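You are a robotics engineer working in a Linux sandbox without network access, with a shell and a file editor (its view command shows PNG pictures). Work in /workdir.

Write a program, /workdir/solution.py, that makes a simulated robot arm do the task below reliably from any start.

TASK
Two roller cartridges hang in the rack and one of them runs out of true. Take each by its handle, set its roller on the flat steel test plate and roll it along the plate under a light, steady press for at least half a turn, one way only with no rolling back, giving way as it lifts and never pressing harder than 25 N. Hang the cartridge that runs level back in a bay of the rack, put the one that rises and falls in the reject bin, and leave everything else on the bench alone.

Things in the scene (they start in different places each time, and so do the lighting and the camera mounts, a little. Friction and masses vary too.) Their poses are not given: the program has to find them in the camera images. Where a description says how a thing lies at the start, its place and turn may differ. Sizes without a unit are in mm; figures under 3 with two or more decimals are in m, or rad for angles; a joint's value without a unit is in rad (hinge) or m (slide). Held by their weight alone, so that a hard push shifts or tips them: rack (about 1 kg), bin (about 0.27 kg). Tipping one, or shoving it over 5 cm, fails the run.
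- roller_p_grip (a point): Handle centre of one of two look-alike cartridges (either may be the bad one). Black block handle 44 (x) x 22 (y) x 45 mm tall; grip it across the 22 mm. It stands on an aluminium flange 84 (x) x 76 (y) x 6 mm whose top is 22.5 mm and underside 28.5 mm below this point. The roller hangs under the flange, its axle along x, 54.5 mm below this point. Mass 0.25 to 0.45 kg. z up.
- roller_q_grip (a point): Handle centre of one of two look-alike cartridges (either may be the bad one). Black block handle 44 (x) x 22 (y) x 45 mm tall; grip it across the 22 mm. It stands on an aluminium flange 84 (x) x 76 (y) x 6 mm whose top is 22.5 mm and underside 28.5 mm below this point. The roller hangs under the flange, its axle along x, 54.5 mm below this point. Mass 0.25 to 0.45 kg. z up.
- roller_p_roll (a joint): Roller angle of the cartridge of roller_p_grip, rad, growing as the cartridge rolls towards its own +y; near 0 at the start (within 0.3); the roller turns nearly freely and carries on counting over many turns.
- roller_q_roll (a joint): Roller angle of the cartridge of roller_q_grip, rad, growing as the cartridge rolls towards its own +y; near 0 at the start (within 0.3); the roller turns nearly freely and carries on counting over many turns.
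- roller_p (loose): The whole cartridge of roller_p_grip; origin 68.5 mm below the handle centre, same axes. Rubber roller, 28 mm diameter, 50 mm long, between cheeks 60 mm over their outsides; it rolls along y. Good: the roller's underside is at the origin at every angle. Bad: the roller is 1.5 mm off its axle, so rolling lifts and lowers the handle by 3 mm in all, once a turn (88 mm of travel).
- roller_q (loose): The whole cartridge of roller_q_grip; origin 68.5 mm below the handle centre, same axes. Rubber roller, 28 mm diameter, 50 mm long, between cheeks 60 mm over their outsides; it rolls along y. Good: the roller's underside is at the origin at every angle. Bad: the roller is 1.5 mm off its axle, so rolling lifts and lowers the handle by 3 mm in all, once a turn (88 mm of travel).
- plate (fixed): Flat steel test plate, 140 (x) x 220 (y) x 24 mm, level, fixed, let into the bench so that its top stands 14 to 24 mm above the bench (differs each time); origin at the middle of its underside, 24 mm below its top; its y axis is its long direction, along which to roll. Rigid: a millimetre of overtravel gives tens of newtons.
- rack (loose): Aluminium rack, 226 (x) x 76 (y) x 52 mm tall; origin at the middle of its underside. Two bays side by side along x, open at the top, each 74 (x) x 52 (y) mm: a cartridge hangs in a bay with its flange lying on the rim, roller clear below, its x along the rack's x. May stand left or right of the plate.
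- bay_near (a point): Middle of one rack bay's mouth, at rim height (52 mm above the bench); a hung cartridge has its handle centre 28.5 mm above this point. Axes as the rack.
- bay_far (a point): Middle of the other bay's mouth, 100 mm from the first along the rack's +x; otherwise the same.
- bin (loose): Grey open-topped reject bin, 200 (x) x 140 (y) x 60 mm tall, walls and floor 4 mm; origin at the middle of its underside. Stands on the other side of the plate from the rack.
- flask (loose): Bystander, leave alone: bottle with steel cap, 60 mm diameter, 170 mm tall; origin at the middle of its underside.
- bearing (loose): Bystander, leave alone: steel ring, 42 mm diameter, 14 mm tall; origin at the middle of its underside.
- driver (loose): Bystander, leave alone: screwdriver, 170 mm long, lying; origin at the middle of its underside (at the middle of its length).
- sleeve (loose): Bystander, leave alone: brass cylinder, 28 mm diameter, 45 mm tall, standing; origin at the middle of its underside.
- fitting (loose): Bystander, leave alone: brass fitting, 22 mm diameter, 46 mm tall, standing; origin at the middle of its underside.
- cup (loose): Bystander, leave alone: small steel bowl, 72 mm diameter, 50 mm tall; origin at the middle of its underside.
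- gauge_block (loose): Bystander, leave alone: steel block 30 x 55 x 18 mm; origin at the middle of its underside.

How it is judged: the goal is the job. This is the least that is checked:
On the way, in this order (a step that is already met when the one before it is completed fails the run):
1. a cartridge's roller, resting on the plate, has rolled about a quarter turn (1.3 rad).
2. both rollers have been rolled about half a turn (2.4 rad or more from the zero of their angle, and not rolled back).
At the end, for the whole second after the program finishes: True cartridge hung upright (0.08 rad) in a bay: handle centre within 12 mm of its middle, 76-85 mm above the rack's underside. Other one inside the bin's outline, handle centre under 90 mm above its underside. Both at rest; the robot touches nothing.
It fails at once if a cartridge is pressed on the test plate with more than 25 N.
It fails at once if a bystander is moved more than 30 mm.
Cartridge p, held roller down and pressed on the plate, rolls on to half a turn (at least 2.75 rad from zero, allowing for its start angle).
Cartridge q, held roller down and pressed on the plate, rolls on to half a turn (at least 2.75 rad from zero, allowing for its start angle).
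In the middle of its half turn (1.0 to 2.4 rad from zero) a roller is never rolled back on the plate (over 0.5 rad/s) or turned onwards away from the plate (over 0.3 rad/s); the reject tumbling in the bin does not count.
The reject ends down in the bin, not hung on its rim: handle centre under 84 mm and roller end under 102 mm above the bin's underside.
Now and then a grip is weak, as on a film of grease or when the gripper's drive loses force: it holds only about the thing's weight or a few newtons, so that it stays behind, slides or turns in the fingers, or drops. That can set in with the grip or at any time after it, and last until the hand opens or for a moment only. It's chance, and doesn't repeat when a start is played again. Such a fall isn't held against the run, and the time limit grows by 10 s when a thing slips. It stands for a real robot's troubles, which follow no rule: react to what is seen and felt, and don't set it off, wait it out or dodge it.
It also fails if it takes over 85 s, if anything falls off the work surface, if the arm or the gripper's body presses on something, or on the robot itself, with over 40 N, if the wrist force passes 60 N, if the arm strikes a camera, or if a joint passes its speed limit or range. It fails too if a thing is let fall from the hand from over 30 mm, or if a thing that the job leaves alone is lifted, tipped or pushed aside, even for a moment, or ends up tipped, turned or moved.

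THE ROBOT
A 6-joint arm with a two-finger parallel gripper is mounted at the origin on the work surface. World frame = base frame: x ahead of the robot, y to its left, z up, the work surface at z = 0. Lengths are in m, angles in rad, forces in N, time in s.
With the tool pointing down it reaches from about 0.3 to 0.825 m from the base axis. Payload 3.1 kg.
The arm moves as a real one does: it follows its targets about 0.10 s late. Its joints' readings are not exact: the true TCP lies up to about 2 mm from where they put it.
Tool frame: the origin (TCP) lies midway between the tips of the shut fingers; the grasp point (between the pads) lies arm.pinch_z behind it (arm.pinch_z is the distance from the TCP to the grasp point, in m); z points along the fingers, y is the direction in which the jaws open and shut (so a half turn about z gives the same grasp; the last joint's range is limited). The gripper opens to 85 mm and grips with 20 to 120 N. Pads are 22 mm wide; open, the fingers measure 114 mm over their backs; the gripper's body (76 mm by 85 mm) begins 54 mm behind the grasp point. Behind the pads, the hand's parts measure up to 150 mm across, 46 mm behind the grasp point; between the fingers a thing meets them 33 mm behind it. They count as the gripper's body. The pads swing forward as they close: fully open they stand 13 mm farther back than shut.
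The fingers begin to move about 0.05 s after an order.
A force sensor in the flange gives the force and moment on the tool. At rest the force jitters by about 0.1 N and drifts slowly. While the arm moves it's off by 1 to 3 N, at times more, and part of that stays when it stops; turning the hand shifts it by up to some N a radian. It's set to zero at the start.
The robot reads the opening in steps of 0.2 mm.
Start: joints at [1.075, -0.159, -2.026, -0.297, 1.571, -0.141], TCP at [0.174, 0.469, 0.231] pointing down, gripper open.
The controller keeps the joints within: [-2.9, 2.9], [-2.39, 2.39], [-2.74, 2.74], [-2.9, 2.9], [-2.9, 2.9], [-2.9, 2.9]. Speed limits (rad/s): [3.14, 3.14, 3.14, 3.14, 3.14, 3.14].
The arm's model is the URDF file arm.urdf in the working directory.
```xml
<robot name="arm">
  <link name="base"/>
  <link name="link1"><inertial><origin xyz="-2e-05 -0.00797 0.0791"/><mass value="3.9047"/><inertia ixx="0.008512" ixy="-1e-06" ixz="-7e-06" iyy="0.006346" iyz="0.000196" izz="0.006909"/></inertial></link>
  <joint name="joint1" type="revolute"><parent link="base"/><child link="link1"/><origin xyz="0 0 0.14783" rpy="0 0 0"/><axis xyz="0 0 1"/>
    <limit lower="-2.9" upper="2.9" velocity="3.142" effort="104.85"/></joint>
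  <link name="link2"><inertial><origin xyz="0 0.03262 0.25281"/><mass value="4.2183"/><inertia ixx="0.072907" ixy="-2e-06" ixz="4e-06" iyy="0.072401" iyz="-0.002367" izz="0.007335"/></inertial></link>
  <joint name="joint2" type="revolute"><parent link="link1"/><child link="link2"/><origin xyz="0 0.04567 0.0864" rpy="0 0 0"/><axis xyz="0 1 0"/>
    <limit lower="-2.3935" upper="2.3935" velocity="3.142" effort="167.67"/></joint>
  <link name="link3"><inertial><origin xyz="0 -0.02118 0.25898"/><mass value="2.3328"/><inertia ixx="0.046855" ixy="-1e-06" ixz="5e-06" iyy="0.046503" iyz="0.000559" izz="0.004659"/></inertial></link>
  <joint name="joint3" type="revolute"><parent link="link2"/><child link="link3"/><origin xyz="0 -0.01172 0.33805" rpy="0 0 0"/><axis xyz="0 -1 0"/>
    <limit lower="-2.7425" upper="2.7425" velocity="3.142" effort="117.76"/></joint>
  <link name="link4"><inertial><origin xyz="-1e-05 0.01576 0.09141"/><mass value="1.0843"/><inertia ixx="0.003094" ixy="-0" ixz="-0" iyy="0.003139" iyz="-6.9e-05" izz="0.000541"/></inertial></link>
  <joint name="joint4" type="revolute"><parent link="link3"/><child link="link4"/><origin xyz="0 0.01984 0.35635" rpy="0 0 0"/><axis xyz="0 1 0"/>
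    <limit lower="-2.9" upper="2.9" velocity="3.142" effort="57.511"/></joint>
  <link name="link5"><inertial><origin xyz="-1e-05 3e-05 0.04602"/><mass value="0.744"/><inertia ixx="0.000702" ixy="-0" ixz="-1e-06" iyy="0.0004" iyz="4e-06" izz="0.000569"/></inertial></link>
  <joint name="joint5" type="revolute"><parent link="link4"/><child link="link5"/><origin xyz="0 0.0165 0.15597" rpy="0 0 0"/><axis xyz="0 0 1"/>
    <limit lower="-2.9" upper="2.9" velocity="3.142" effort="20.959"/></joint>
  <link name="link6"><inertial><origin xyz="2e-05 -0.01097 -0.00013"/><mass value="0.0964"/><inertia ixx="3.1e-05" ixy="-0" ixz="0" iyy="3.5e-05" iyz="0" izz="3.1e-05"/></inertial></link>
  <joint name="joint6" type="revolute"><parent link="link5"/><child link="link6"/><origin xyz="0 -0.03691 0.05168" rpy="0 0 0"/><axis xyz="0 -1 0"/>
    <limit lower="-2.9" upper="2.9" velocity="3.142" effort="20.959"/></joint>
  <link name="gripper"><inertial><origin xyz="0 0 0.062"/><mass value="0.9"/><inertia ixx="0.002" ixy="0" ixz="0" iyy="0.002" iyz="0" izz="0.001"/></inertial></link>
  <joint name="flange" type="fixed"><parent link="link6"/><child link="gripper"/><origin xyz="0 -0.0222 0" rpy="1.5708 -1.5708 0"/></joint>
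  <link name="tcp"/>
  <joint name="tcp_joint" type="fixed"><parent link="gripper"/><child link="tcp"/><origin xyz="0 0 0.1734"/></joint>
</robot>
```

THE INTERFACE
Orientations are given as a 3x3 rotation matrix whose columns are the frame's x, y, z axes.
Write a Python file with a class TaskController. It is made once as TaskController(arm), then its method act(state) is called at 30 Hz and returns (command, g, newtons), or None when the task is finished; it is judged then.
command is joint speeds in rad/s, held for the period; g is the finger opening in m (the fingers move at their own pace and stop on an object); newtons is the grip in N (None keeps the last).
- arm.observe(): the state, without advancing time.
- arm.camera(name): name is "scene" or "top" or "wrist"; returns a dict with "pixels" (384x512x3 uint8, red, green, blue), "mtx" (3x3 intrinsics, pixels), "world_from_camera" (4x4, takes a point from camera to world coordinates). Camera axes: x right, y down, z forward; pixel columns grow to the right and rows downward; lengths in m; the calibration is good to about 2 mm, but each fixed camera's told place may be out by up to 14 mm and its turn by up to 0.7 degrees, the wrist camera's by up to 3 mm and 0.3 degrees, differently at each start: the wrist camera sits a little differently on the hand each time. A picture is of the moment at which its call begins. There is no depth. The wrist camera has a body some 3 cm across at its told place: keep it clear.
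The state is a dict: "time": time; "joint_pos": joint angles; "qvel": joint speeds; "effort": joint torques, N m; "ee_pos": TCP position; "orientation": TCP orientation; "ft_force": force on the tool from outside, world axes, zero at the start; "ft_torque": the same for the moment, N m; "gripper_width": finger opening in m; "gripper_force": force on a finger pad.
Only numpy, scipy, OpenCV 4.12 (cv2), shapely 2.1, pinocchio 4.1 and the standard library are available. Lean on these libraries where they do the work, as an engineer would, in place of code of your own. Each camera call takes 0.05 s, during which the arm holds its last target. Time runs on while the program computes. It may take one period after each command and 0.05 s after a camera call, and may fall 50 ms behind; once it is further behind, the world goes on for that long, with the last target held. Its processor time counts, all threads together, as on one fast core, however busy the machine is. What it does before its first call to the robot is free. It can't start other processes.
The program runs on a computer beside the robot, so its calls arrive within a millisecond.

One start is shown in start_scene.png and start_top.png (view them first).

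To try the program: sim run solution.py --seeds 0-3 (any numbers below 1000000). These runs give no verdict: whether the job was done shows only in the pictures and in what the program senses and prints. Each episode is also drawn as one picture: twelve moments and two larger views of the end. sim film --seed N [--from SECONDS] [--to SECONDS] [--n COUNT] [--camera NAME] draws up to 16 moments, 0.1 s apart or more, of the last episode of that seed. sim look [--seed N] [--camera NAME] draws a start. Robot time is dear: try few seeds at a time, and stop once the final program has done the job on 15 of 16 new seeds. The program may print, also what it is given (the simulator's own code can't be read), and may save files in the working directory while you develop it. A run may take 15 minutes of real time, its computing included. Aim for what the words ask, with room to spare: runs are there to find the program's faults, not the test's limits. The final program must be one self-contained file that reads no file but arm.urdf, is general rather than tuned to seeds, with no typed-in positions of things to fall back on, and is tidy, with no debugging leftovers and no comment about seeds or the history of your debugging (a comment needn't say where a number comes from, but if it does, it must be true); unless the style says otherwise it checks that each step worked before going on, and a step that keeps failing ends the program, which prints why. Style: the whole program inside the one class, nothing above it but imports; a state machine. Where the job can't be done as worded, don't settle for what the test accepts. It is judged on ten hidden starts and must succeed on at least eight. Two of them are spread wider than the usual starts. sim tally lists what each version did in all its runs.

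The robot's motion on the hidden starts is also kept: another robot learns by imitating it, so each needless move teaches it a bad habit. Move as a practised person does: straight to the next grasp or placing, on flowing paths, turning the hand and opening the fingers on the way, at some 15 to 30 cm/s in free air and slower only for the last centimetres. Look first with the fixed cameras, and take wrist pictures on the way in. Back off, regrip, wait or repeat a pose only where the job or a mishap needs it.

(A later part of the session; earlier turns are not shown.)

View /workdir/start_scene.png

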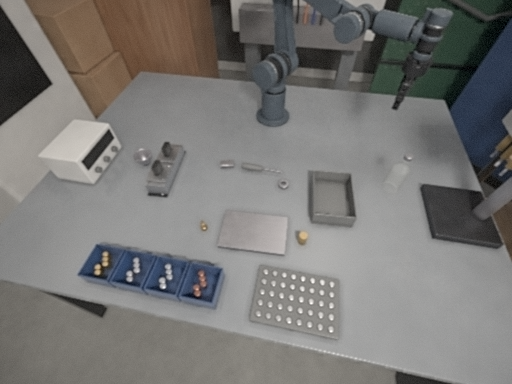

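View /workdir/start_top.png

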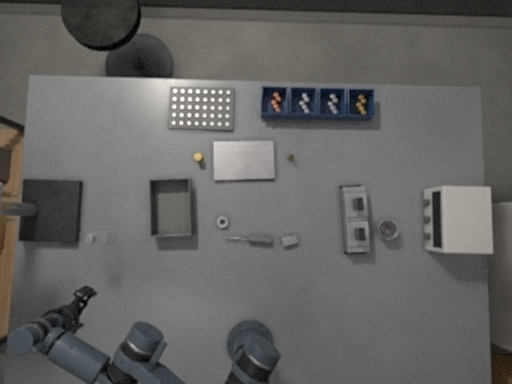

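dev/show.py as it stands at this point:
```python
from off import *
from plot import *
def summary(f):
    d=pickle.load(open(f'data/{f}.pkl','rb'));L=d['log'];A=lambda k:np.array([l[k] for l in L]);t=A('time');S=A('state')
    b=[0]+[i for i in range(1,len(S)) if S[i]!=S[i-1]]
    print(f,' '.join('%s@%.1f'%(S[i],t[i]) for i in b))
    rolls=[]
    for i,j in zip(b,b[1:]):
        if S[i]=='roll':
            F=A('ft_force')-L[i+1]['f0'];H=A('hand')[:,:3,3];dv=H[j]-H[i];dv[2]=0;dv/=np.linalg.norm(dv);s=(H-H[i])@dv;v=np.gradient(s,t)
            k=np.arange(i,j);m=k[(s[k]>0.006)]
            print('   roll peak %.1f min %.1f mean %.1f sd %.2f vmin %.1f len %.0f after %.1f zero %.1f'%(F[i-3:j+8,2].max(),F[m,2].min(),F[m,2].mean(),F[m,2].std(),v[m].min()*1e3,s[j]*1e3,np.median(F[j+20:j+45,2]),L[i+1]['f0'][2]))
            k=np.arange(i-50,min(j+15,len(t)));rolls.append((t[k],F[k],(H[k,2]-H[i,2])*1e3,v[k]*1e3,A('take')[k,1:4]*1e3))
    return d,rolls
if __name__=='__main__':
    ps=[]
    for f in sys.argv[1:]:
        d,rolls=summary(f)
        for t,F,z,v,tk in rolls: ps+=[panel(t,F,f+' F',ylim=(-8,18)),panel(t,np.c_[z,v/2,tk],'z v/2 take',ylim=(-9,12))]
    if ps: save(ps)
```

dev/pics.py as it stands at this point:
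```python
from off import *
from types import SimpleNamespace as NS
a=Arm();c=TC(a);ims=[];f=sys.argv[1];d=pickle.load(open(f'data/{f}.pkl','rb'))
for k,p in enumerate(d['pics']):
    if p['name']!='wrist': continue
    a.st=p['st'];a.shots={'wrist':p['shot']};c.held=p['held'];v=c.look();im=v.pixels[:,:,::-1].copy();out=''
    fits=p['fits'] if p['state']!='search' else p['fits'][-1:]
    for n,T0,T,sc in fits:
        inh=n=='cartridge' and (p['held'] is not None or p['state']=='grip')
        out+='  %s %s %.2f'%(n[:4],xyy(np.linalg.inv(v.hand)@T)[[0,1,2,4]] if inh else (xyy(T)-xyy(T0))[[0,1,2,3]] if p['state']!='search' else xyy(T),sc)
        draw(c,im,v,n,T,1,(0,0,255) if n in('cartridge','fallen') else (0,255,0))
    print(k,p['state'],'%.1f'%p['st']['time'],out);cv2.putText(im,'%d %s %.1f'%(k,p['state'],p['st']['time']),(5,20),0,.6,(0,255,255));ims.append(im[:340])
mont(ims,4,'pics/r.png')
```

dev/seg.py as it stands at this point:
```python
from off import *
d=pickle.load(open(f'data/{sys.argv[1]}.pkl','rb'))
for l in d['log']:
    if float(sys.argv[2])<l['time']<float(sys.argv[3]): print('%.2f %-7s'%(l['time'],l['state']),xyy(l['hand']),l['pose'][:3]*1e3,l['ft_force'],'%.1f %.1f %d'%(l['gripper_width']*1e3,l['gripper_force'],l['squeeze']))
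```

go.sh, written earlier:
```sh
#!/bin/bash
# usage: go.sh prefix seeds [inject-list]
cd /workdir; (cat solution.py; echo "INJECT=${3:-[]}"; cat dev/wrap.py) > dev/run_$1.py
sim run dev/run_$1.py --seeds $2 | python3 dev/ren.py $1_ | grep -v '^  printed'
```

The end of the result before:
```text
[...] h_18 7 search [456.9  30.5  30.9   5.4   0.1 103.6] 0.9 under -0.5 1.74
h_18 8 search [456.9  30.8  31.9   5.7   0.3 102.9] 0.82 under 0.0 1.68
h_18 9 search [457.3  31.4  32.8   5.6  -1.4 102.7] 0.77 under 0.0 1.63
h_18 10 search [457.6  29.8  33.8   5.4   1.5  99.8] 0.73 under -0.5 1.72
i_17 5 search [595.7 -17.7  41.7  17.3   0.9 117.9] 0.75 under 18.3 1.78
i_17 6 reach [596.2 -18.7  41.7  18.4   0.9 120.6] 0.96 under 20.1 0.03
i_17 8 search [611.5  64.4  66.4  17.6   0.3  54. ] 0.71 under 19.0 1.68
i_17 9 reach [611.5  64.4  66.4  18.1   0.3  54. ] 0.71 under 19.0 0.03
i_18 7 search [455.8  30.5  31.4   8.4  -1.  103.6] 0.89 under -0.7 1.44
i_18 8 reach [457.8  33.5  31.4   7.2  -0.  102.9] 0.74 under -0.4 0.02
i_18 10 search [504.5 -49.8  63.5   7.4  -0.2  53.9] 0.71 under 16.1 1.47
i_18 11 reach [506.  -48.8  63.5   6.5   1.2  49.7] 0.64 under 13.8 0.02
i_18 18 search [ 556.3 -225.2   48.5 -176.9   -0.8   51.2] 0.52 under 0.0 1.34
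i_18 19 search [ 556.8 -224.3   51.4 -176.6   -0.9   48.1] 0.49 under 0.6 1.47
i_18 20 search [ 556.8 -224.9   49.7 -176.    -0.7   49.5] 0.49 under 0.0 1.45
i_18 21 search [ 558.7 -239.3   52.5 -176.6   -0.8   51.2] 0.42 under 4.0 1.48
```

```bash
cd /workdir && dev/go.sh j 19 "[('land',1,0.0,5,0.0222),('discard',1,1.2,0.2,0.03)]"; dev/go.sh j 20 "[('land',2,0.45,0.2,0.03),('hang',2,1.5,0.2,0.03)]"; python3 dev/show.py j_19 j_20
```

```text
seed 19: ran (34.63 s, 1.09 s of it while the program computed)
  peaks (forces smoothed over 0.04 s; joint_speed as a share of its limit): {'wrist_N': 13.81, 'joint_speed': 0.32}
    inject land 3.04
    3.2 s: the grip was weak
    3.8 s: the grip was weak
    14.5 s: reject, height range 3.0 mm
    inject discard 15.68
    16.1 s: the cartridge fell
    30.2 s: true, height range 0.1 mm
    Done.
seed 19 drawn, picture: /workdir/pics/film_47_19.png
1 run
seed 20: ran (36.06 s, 1.36 s of it while the program computed)
  peaks (forces smoothed over 0.04 s; joint_speed as a share of its limit): {'wrist_N': 10.07, 'joint_speed': 0.29}
    13.8 s: true, height range 0.2 mm
    inject land 18.01
    18.4 s: the cartridge fell
    31.1 s: reject, height range 2.9 mm
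    Done.
seed 20 drawn, picture: /workdir/pics/film_48_20.png
1 run
j_19 survey@0.0 reach@0.3 grip@2.6 land@3.0 regrip@3.2 grip@3.3 land@3.6 regrip@3.8 grip@4.0 land@4.3 roll@8.1 discard@14.5 dropped@16.1 search@16.1 reach@17.2 grip@20.5 land@20.8 roll@23.9 hang@30.2 finish@32.9 end@33.3
   roll peak 14.5 min 8.1 mean 10.9 sd 0.62 vmin 13.2 len 93 after 0.5 zero -3.3
   roll peak 12.1 min 8.6 mean 11.0 sd 0.78 vmin 13.4 len 93 after -0.4 zero -3.3
j_20 survey@0.0 reach@0.3 grip@3.0 land@3.4 roll@7.2 hang@13.8 reach@16.1 grip@17.2 land@17.5 dropped@18.4 search@18.4 reach@19.3 grip@22.1 land@22.4 roll@24.4 discard@31.1 finish@33.9 end@34.8
   roll peak 12.3 min 10.3 mean 11.3 sd 0.36 vmin 13.6 len 93 after -0.1 zero -2.6
   roll peak 12.3 min 10.3 mean 11.4 sd 0.39 vmin 14.9 len 93 after -0.2 zero -3.2
```

```bash
cd /workdir && python3 dev/pics.py j_20; cp pics/r.png pics/r17.png;  python3 dev/pics.py j_19; python3 dev/seg.py j_19 2.5 5.2 | head -90
```

View /workdir/pics/film_47_19.png

View /workdir/pics/r17.png

```text
2 reach 2.0   load [ 0.  10.5  0.   0. ] 0.65  cart [ 0.  -0.5  0.   0.6] 0.61
3 grip 3.4   cart [ 0.   0.8 -0.8  0.1] 0.57  cart [ 0.5  0.8 -0.8  2.4] 0.58
4 land 4.9   cart [ 0.5  0.8 -0.8  2.4] 0.51  cart [1.8 0.8 1.  2.1] 0.54  cart [2.  0.8 1.9 2.4] 0.53  plat [-0.8  1.5  0.   0. ] 0.68
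5 hang 14.7   cart [ 0.5  0.8 -0.8  2.4] 0.48  cart [ 0.5  0.8 -1.   2.1] 0.48  cart [ 0.5  0.8 -1.1  2.4] 0.48
6 hang 16.1   cart [1.  0.5 0.  0. ] 0.65
7 reach 16.6   cart [-1.  -0.5  0.   0. ] 0.67
8 grip 17.5   cart [-0.9  0.8 -0.8  0.1] 0.56  cart [-0.6  0.7 -1.8  1.8] 0.60
9 search 19.3   fall [ 488.6 -181.2   63.   167.1   82.7  -20.5] 0.16
10 reach 21.3   cart [ 0. -1.  0.  0.] 0.63
11 grip 22.4   cart [-0.7  0.4 -0.7  0.1] 0.57  cart [-0.5  0.4 -1.4  1.8] 0.60
12 land 23.8   cart [-0.5  0.4 -1.4  1.8] 0.49  cart [1.6 0.4 4.1 3.2] 0.54  cart [2.5 0.4 6.1 3.9] 0.54  plat [0. 0. 0. 0.] 0.70
13 discard 32.6   cart [1.6 0.4 4.1 3.2] 0.55  cart [1.5 0.4 4.3 3.8] 0.56  cart [1.1 0.4 3.7 3.2] 0.56  bin [-0.8  0.8  0.   0. ] 0.55
2 reach 1.7   load [-11.2 -12.    0.   -0.6] 0.63  cart [ 0.5  0.   0.  -1.7] 0.59
3 grip 3.0   cart [-1.5  1.3 -0.9  0.1] 0.49  cart [-1.1  1.3 -2.2  1.8] 0.53
4 grip 3.6   cart [-0.9  1.3 -0.  -0. ] 0.50  cart [-0.5  1.3 -0.3  2.3] 0.54
5 grip 4.3   cart [-2.   1.5 -0.2 -0. ] 0.50  cart [-1.8  1.5 -1.7  1.7] 0.54
6 land 6.0   cart [-1.8  1.5 -1.7  1.7] 0.59  cart [-1.6  1.5 -1.2  1.7] 0.60  cart [-1.8  1.5 -1.7  1.7] 0.59  plat [-3.  -0.8  0.  -1.1] 0.61
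7 discard 15.9   cart [-1.8  1.5 -1.7  1.7] -0.17  cart [ 1.   1.5  3.8 -4.6] 0.00  cart [  4.7   1.5 -29.5  -1.9] 0.16  bin [-6.  -0.8  0.  -1.1] 0.69
8 search 17.2   fall [ 622.8 -267.5   46.9  -15.9   -0.8   55.9] 0.72
9 reach 19.9   cart [-1.   2.5  0.   1.7] 0.49
10 grip 20.8   cart [-1.1  1.1 -1.2  0.2] 0.46  cart [-1.1  1.1 -1.7  2.2] 0.51
11 land 22.6   cart [-1.1  1.1 -1.7  2.2] 0.58  cart [-1.1  1.1 -1.7  2.2] 0.58  cart [-1.1  1.1 -1.7  2.2] 0.58  plat [-0.8  0.   0.   0. ] 0.62
12 hang 31.5   cart [-1.1  1.1 -1.7  2.2] 0.56  cart [-1.1  1.1 -1.7  2.2] 0.56  cart [-1.1  1.1 -1.7  2.2] 0.56
13 hang 32.9   cart [ 0.   3.   0.  -0.6] 0.57
2.51 reach   [383.6 192.1 102.1  -1.5  -0.1  -0.2] [384.3 191.5  83.4] [ 0.  -2.2 -0.4] 48.0 0.0 60
2.54 reach   [383.3 192.   96.   -1.5  -0.   -0.2] [384.3 191.5  81.5] [ 0.1 -1.5 -1.5] 48.0 0.0 60
2.58 reach   [383.  191.9  90.7  -1.5   0.1  -0.2] [384.3 191.5  80.7] [-0.2 -0.9 -1.9] 48.0 0.0 60
2.61 reach   [382.8 191.8  86.6  -1.5   0.1  -0.2] [384.3 191.5  80.5] [ 1.5 -0.9 -1.4] 48.0 0.0 60
2.64 grip    [382.7 191.7  83.8  -1.5   0.1  -0.2] [384.3 191.5  80.5] [ 1.3 -1.3 -1. ] 48.0 0.0 60
2.67 grip    [382.8 191.6  82.2  -1.5   0.1  -0.2] [384.3 191.5  80.5] [ 0.7 -1.1 -0.4] 48.0 0.0 60
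2.71 grip    [383.2 191.7  81.7  -1.5   0.   -0.2] [384.3 191.5  80.5] [ 1.1 -1.1 -0.1] 46.5 0.0 60
2.74 grip    [383.6 191.7  81.6  -1.5  -0.   -0.2] [384.3 191.5  80.5] [ 1.1 -1.  -0.6] 42.1 0.0 60
2.77 grip    [383.9 191.6  81.6  -1.6  -0.1  -0.2] [384.3 191.5  80.5] [ 1.4 -1.4 -0.2] 37.3 0.0 60
2.81 grip    [384.1 191.6  81.5  -1.6  -0.1  -0.2] [384.3 191.5  80.5] [ 0.7 -1.1 -0.3] 32.2 0.0 60
2.84 grip    [384.2 191.5  81.4  -1.6  -0.1  -0.2] [384.3 191.5  80.5] [ 0.9 -1.2 -0.2] 27.2 0.0 60
2.88 grip    [384.3 191.4  81.3  -1.6  -0.1  -0.2] [384.3 191.5  80.5] [-2.  -2.4  4. ] 22.3 4.6 60
2.91 grip    [384.5 191.7  81.6  -1.5  -0.1  -0.1] [384.3 191.5  80.5] [ 2.1 -0.2 -0.3] 21.3 59.7 60
2.94 grip    [384.5 191.7  81.5  -1.5  -0.1  -0. ] [384.3 191.5  80.5] [ 0.1 -1.5  1.9] 21.3 60.2 60
2.98 grip    [384.6 191.7  81.5  -1.5  -0.1  -0. ] [384.3 191.5  80.5] [-1.2 -1.5  5.5] 21.4 60.7 60
3.01 grip    [384.6 191.7  81.4  -1.6  -0.1  -0. ] [384.3 191.5  80.5] [-1.2 -1.4  7.2] 21.4 61.0 60
3.04 land    [384.6 191.8  81.4  -1.6  -0.1   0. ] [384.3 191.5  80.6] [-0.6 -0.9  6.2] 21.4 60.8 60
3.12 land    [384.7 191.8  81.4  -1.6  -0.1   0. ] [384.3 191.5  81.3] [-1.2 -1.2  6.7] 21.4 60.9 60
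3.16 regrip  [384.6 191.8  81.3  -1.6  -0.1   0. ] [384.3 191.5  80.5] [ 1.  -0.8  5.2] 21.9 17.3 60
3.19 regrip  [384.6 191.7  81.3  -1.6  -0.1   0. ] [384.3 191.5  80.5] [ 1.6 -0.3  2.8] 22.3 4.7 60
3.23 regrip  [384.5 191.7  81.2  -1.6  -0.1   0. ] [384.3 191.5  80.5] [ 1.  -0.2  0.7] 23.6 0.0 60
3.26 regrip  [384.3 191.6  80.8  -1.6  -0.   -0. ] [384.3 191.5  80.5] [ 0.2 -0.4 -0.8] 28.2 0.0 60
3.29 regrip  [384.3 191.6  80.7  -1.6  -0.   -0. ] [384.3 191.5  80.5] [ 1.3 -0.5 -0.3] 33.0 0.0 60
3.33 grip    [384.3 191.6  80.6  -1.7  -0.   -0. ] [384.3 191.5  80.5] [ 1.   0.  -0.3] 35.6 0.0 60
3.36 grip    [384.2 191.5  80.5  -1.7   0.   -0. ] [384.3 191.5  80.5] [ 0.9 -0.1 -0.4] 36.0 0.0 60
3.39 grip    [384.3 191.5  80.5  -1.7   0.   -0. ] [384.3 191.5  80.5] [ 0.7 -0.5 -0.4] 34.6 0.0 60
3.42 grip    [384.3 191.5  80.5  -1.7   0.   -0. ] [384.3 191.5  80.5] [ 0.5 -0.2 -0.6] 30.0 0.0 60
3.46 grip    [384.2 191.5  80.4  -1.7   0.   -0. ] [384.3 191.5  80.5] [ 0.8 -0.4 -0.4] 25.2 0.0 60
3.49 grip    [384.3 191.8  80.6  -1.7   0.    0.1] [384.3 191.5  80.5] [ 4.   0.6 -0.7] 21.3 61.0 60
3.52 grip    [384.3 191.9  80.5  -1.7   0.    0.1] [384.3 191.5  80.5] [ 1.6 -0.9  3.6] 21.3 61.4 60
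3.56 grip    [384.3 191.9  80.5  -1.7   0.    0.1] [384.3 191.5  80.5] [ 0.3 -1.7  3.3] 21.3 61.5 60
3.59 grip    [384.3 191.9  80.5  -1.7   0.    0.1] [384.3 191.5  80.5] [ 0.5 -1.2  1.5] 21.3 61.4 60
3.62 land    [384.3 191.9  80.5  -1.7   0.    0.1] [384.3 191.5  80.6] [ 1.  -1.2  0.8] 21.3 61.4 60
3.71 land    [384.3 191.9  80.5  -1.8   0.    0.1] [384.3 191.5  81.3] [ 0.4 -0.9  1.1] 21.3 61.1 60
3.74 land    [384.3 191.9  80.5  -1.8   0.    0.1] [384.3 191.5  82.9] [ 0.5 -1.3  1.4] 21.3 61.1 60
3.77 land    [384.2 191.9  80.5  -1.8   0.    0.1] [384.3 191.5  85.9] [ 0.9 -0.6  1.6] 21.6 42.8 60
3.81 regrip  [384.2 191.9  80.5  -1.8   0.1   0.1] [384.3 191.5  80.5] [ 2.  -0.1  1.3] 21.6 35.9 60
3.84 regrip  [383.3 191.6  80.5  -1.9   0.2   0.1] [384.3 191.5  80.5] [ 1.3  0.3 -2.6] 21.6 34.4 60
3.88 regrip  [383.3 191.2  80.7  -1.8   0.2  -0.1] [384.3 191.5  80.5] [ 0.8 -0.9  0.3] 22.9 0.0 60
3.91 regrip  [383.2 191.5  80.5  -1.8   0.2  -0. ] [384.3 191.5  80.5] [ 0.7 -0.5 -0.1] 27.6 0.0 60
3.94 regrip  [382.9 191.5  79.7  -1.8   0.3  -0.1] [384.3 191.5  80.5] [ 0.1  0.1 -1.4] 32.5 0.0 60
3.98 grip    [383.2 191.4  79.8  -1.8   0.2  -0.1] [384.3 191.5  80.5] [-0.1 -0.4 -1. ] 35.6 0.0 60
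4.01 grip    [383.7 191.6  80.3  -1.8   0.1  -0. ] [384.3 191.5  80.5] [ 0.5 -0.4 -0.2] 36.0 0.0 60
4.04 grip    [383.8 191.6  80.4  -1.8   0.1  -0. ] [384.3 191.5  80.5] [ 0.6 -0.8 -0.5] 34.6 0.0 60
4.08 grip    [383.8 191.6  80.3  -1.8   0.1  -0. ] [384.3 191.5  80.5] [ 0.4 -0.9 -1. ] 30.0 0.0 60
4.11 grip    [384.  191.7  80.5  -1.8   0.1   0. ] [384.3 191.5  80.5] [ 0.7 -0.7 -0.8] 25.2 0.0 60
4.14 grip    [384.3 191.6  80.8  -1.8  -0.   -0. ] [384.3 191.5  80.5] [ 2.5 -0.1 -1.6] 21.3 61.4 60
4.17 grip    [384.3 191.6  80.7  -1.8  -0.    0. ] [384.3 191.5  80.5] [-0.8 -1.2  5.5] 21.3 62.3 60
4.21 grip    [384.2 191.6  80.7  -1.8   0.    0. ] [384.3 191.5  80.5] [-0.3 -1.4  1.9] 21.3 61.6 60
4.24 grip    [384.2 191.6  80.7  -1.8   0.    0. ] [384.3 191.5  80.5] [ 1.  -0.7 -0.3] 21.3 61.4 60
4.28 land    [384.2 191.7  80.7  -1.8   0.    0. ] [384.3 191.5  80.6] [-0.1 -1.6  1.4] 21.3 61.4 60
4.36 land    [384.3 191.7  80.7  -1.8  -0.    0. ] [384.3 191.5  81.3] [-0.6 -1.2  3.9] 21.3 61.7 60
4.39 land    [384.3 191.7  80.7  -1.8  -0.    0. ] [384.3 191.5  82.9] [-0.8 -1.4  3.3] 21.3 61.8 60
4.42 land    [384.3 191.7  80.7  -1.8  -0.    0. ] [384.3 191.5  85.9] [-0.7 -1.   3.5] 21.3 61.8 60
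4.46 land    [384.3 191.7  80.7  -1.8  -0.    0. ] [384.3 191.5  90.3] [ 1.7 -0.1  0.5] 21.3 61.6 60
4.49 land    [383.6 191.4  80.8  -1.8   0.2   0. ] [384.3 191.5  95.8] [ 2.2  0.7 -0.9] 21.3 61.3 60
4.53 land    [382.1 190.6  81.2  -1.9   0.5  -0. ] [384.3 191.5 102.2] [ 0.8  0.  -3.6] 21.3 61.0 60
4.56 land    [380.2 189.6  82.5  -1.9   0.8  -0.2] [384.3 191.5 108.8] [ 0.2 -0.5 -5.5] 21.3 61.0 60
4.59 land    [379.1 188.8  85.5  -2.    1.   -0.2] [384.3 191.5 115.5] [-0.2 -0.2 -5.3] 21.3 60.9 60
4.62 land    [379.1 188.4  90.7  -2.    1.   -0.2] [384.3 191.5 122.2] [ 0.9  0.  -5. ] 21.3 60.9 60
4.66 land    [379.7 188.4  97.2  -2.1   1.   -0.2] [384.4 191.  128.8] [ 0.5 -0.9 -4.7] 21.3 61.0 60
4.69 land    [380.3 188.6 104.   -2.1   0.9  -0.2] [384.5 189.7 135.5] [ 0.8 -1.5 -3.5] 21.3 61.0 60
4.72 land    [380.6 188.7 110.9  -2.1   0.8  -0.2] [384.9 187.3 142.1] [ 0.7 -0.3 -2.6] 21.3 61.0 60
4.76 land    [380.8 188.5 117.6  -2.    0.8  -0.1] [385.4 183.6 148.1] [ 0.6  0.2 -3.5] 21.3 61.0 60
4.79 land    [380.8 188.1 124.2  -2.    0.8  -0.1] [386.1 178.6 153.1] [ 1.  -0.8 -3.9] 21.3 61.0 60
4.83 land    [380.7 187.3 130.7  -1.9   0.8  -0.1] [387.  172.2 156.9] [ 0.7 -0.5 -3.5] 21.3 61.0 60
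4.86 land    [381.  185.1 137.   -1.9   0.7  -0.1] [388.1 164.7 159.2] [-1.5  1.9 -3.3] 21.3 61.0 60
4.89 land    [382.2 180.4 142.7  -2.1   0.6  -0.1] [389.3 156.3 160.4] [ 1.1 -0.7 -2.2] 21.3 61.0 60
4.92 land    [383.3 175.2 147.5  -2.4   0.6  -0. ] [390.5 147.5 160.7] [ 0.1 -0.2 -1.6] 21.3 61.0 60
4.96 land    [384.4 168.7 150.9  -2.6   0.5   0. ] [391.8 138.6 160.7] [ 0.1  1.  -2. ] 21.3 61.1 60
4.99 land    [385.9 161.1 153.2  -3.    0.5   0. ] [393.1 129.7 160.7] [-0.  -0.4 -4.6] 21.3 61.0 60
5.03 land    [388.2 153.2 155.7  -3.3   0.4   0.1] [394.3 120.8 160.7] [ 0.6 -0.2 -5. ] 21.3 61.0 60
5.06 land    [390.7 144.7 157.9  -3.7   0.2   0.1] [395.6 111.9 160.7] [ 1.5 -1.6 -2.1] 21.3 61.1 60
5.09 land    [392.5 136.  158.8  -4.1   0.1   0.1] [396.8 103.  160.7] [ 0.6 -0.5 -2.7] 21.3 61.1 60
5.12 land    [393.6 127.1 158.7  -4.4   0.2   0.1] [398.1  94.1 160.7] [ 0.6 -0.5 -2.7] 21.3 61.1 60
5.16 land    [394.7 118.2 158.4  -4.8   0.2   0.1] [399.4  85.2 160.7] [ 0.7 -0.8 -3.1] 21.3 61.1 60
5.19 land    [395.9 109.2 158.3  -5.2   0.2   0.1] [400.6  76.3 160.7] [ 0.1 -0.9 -4.2] 21.3 61.1 60
```

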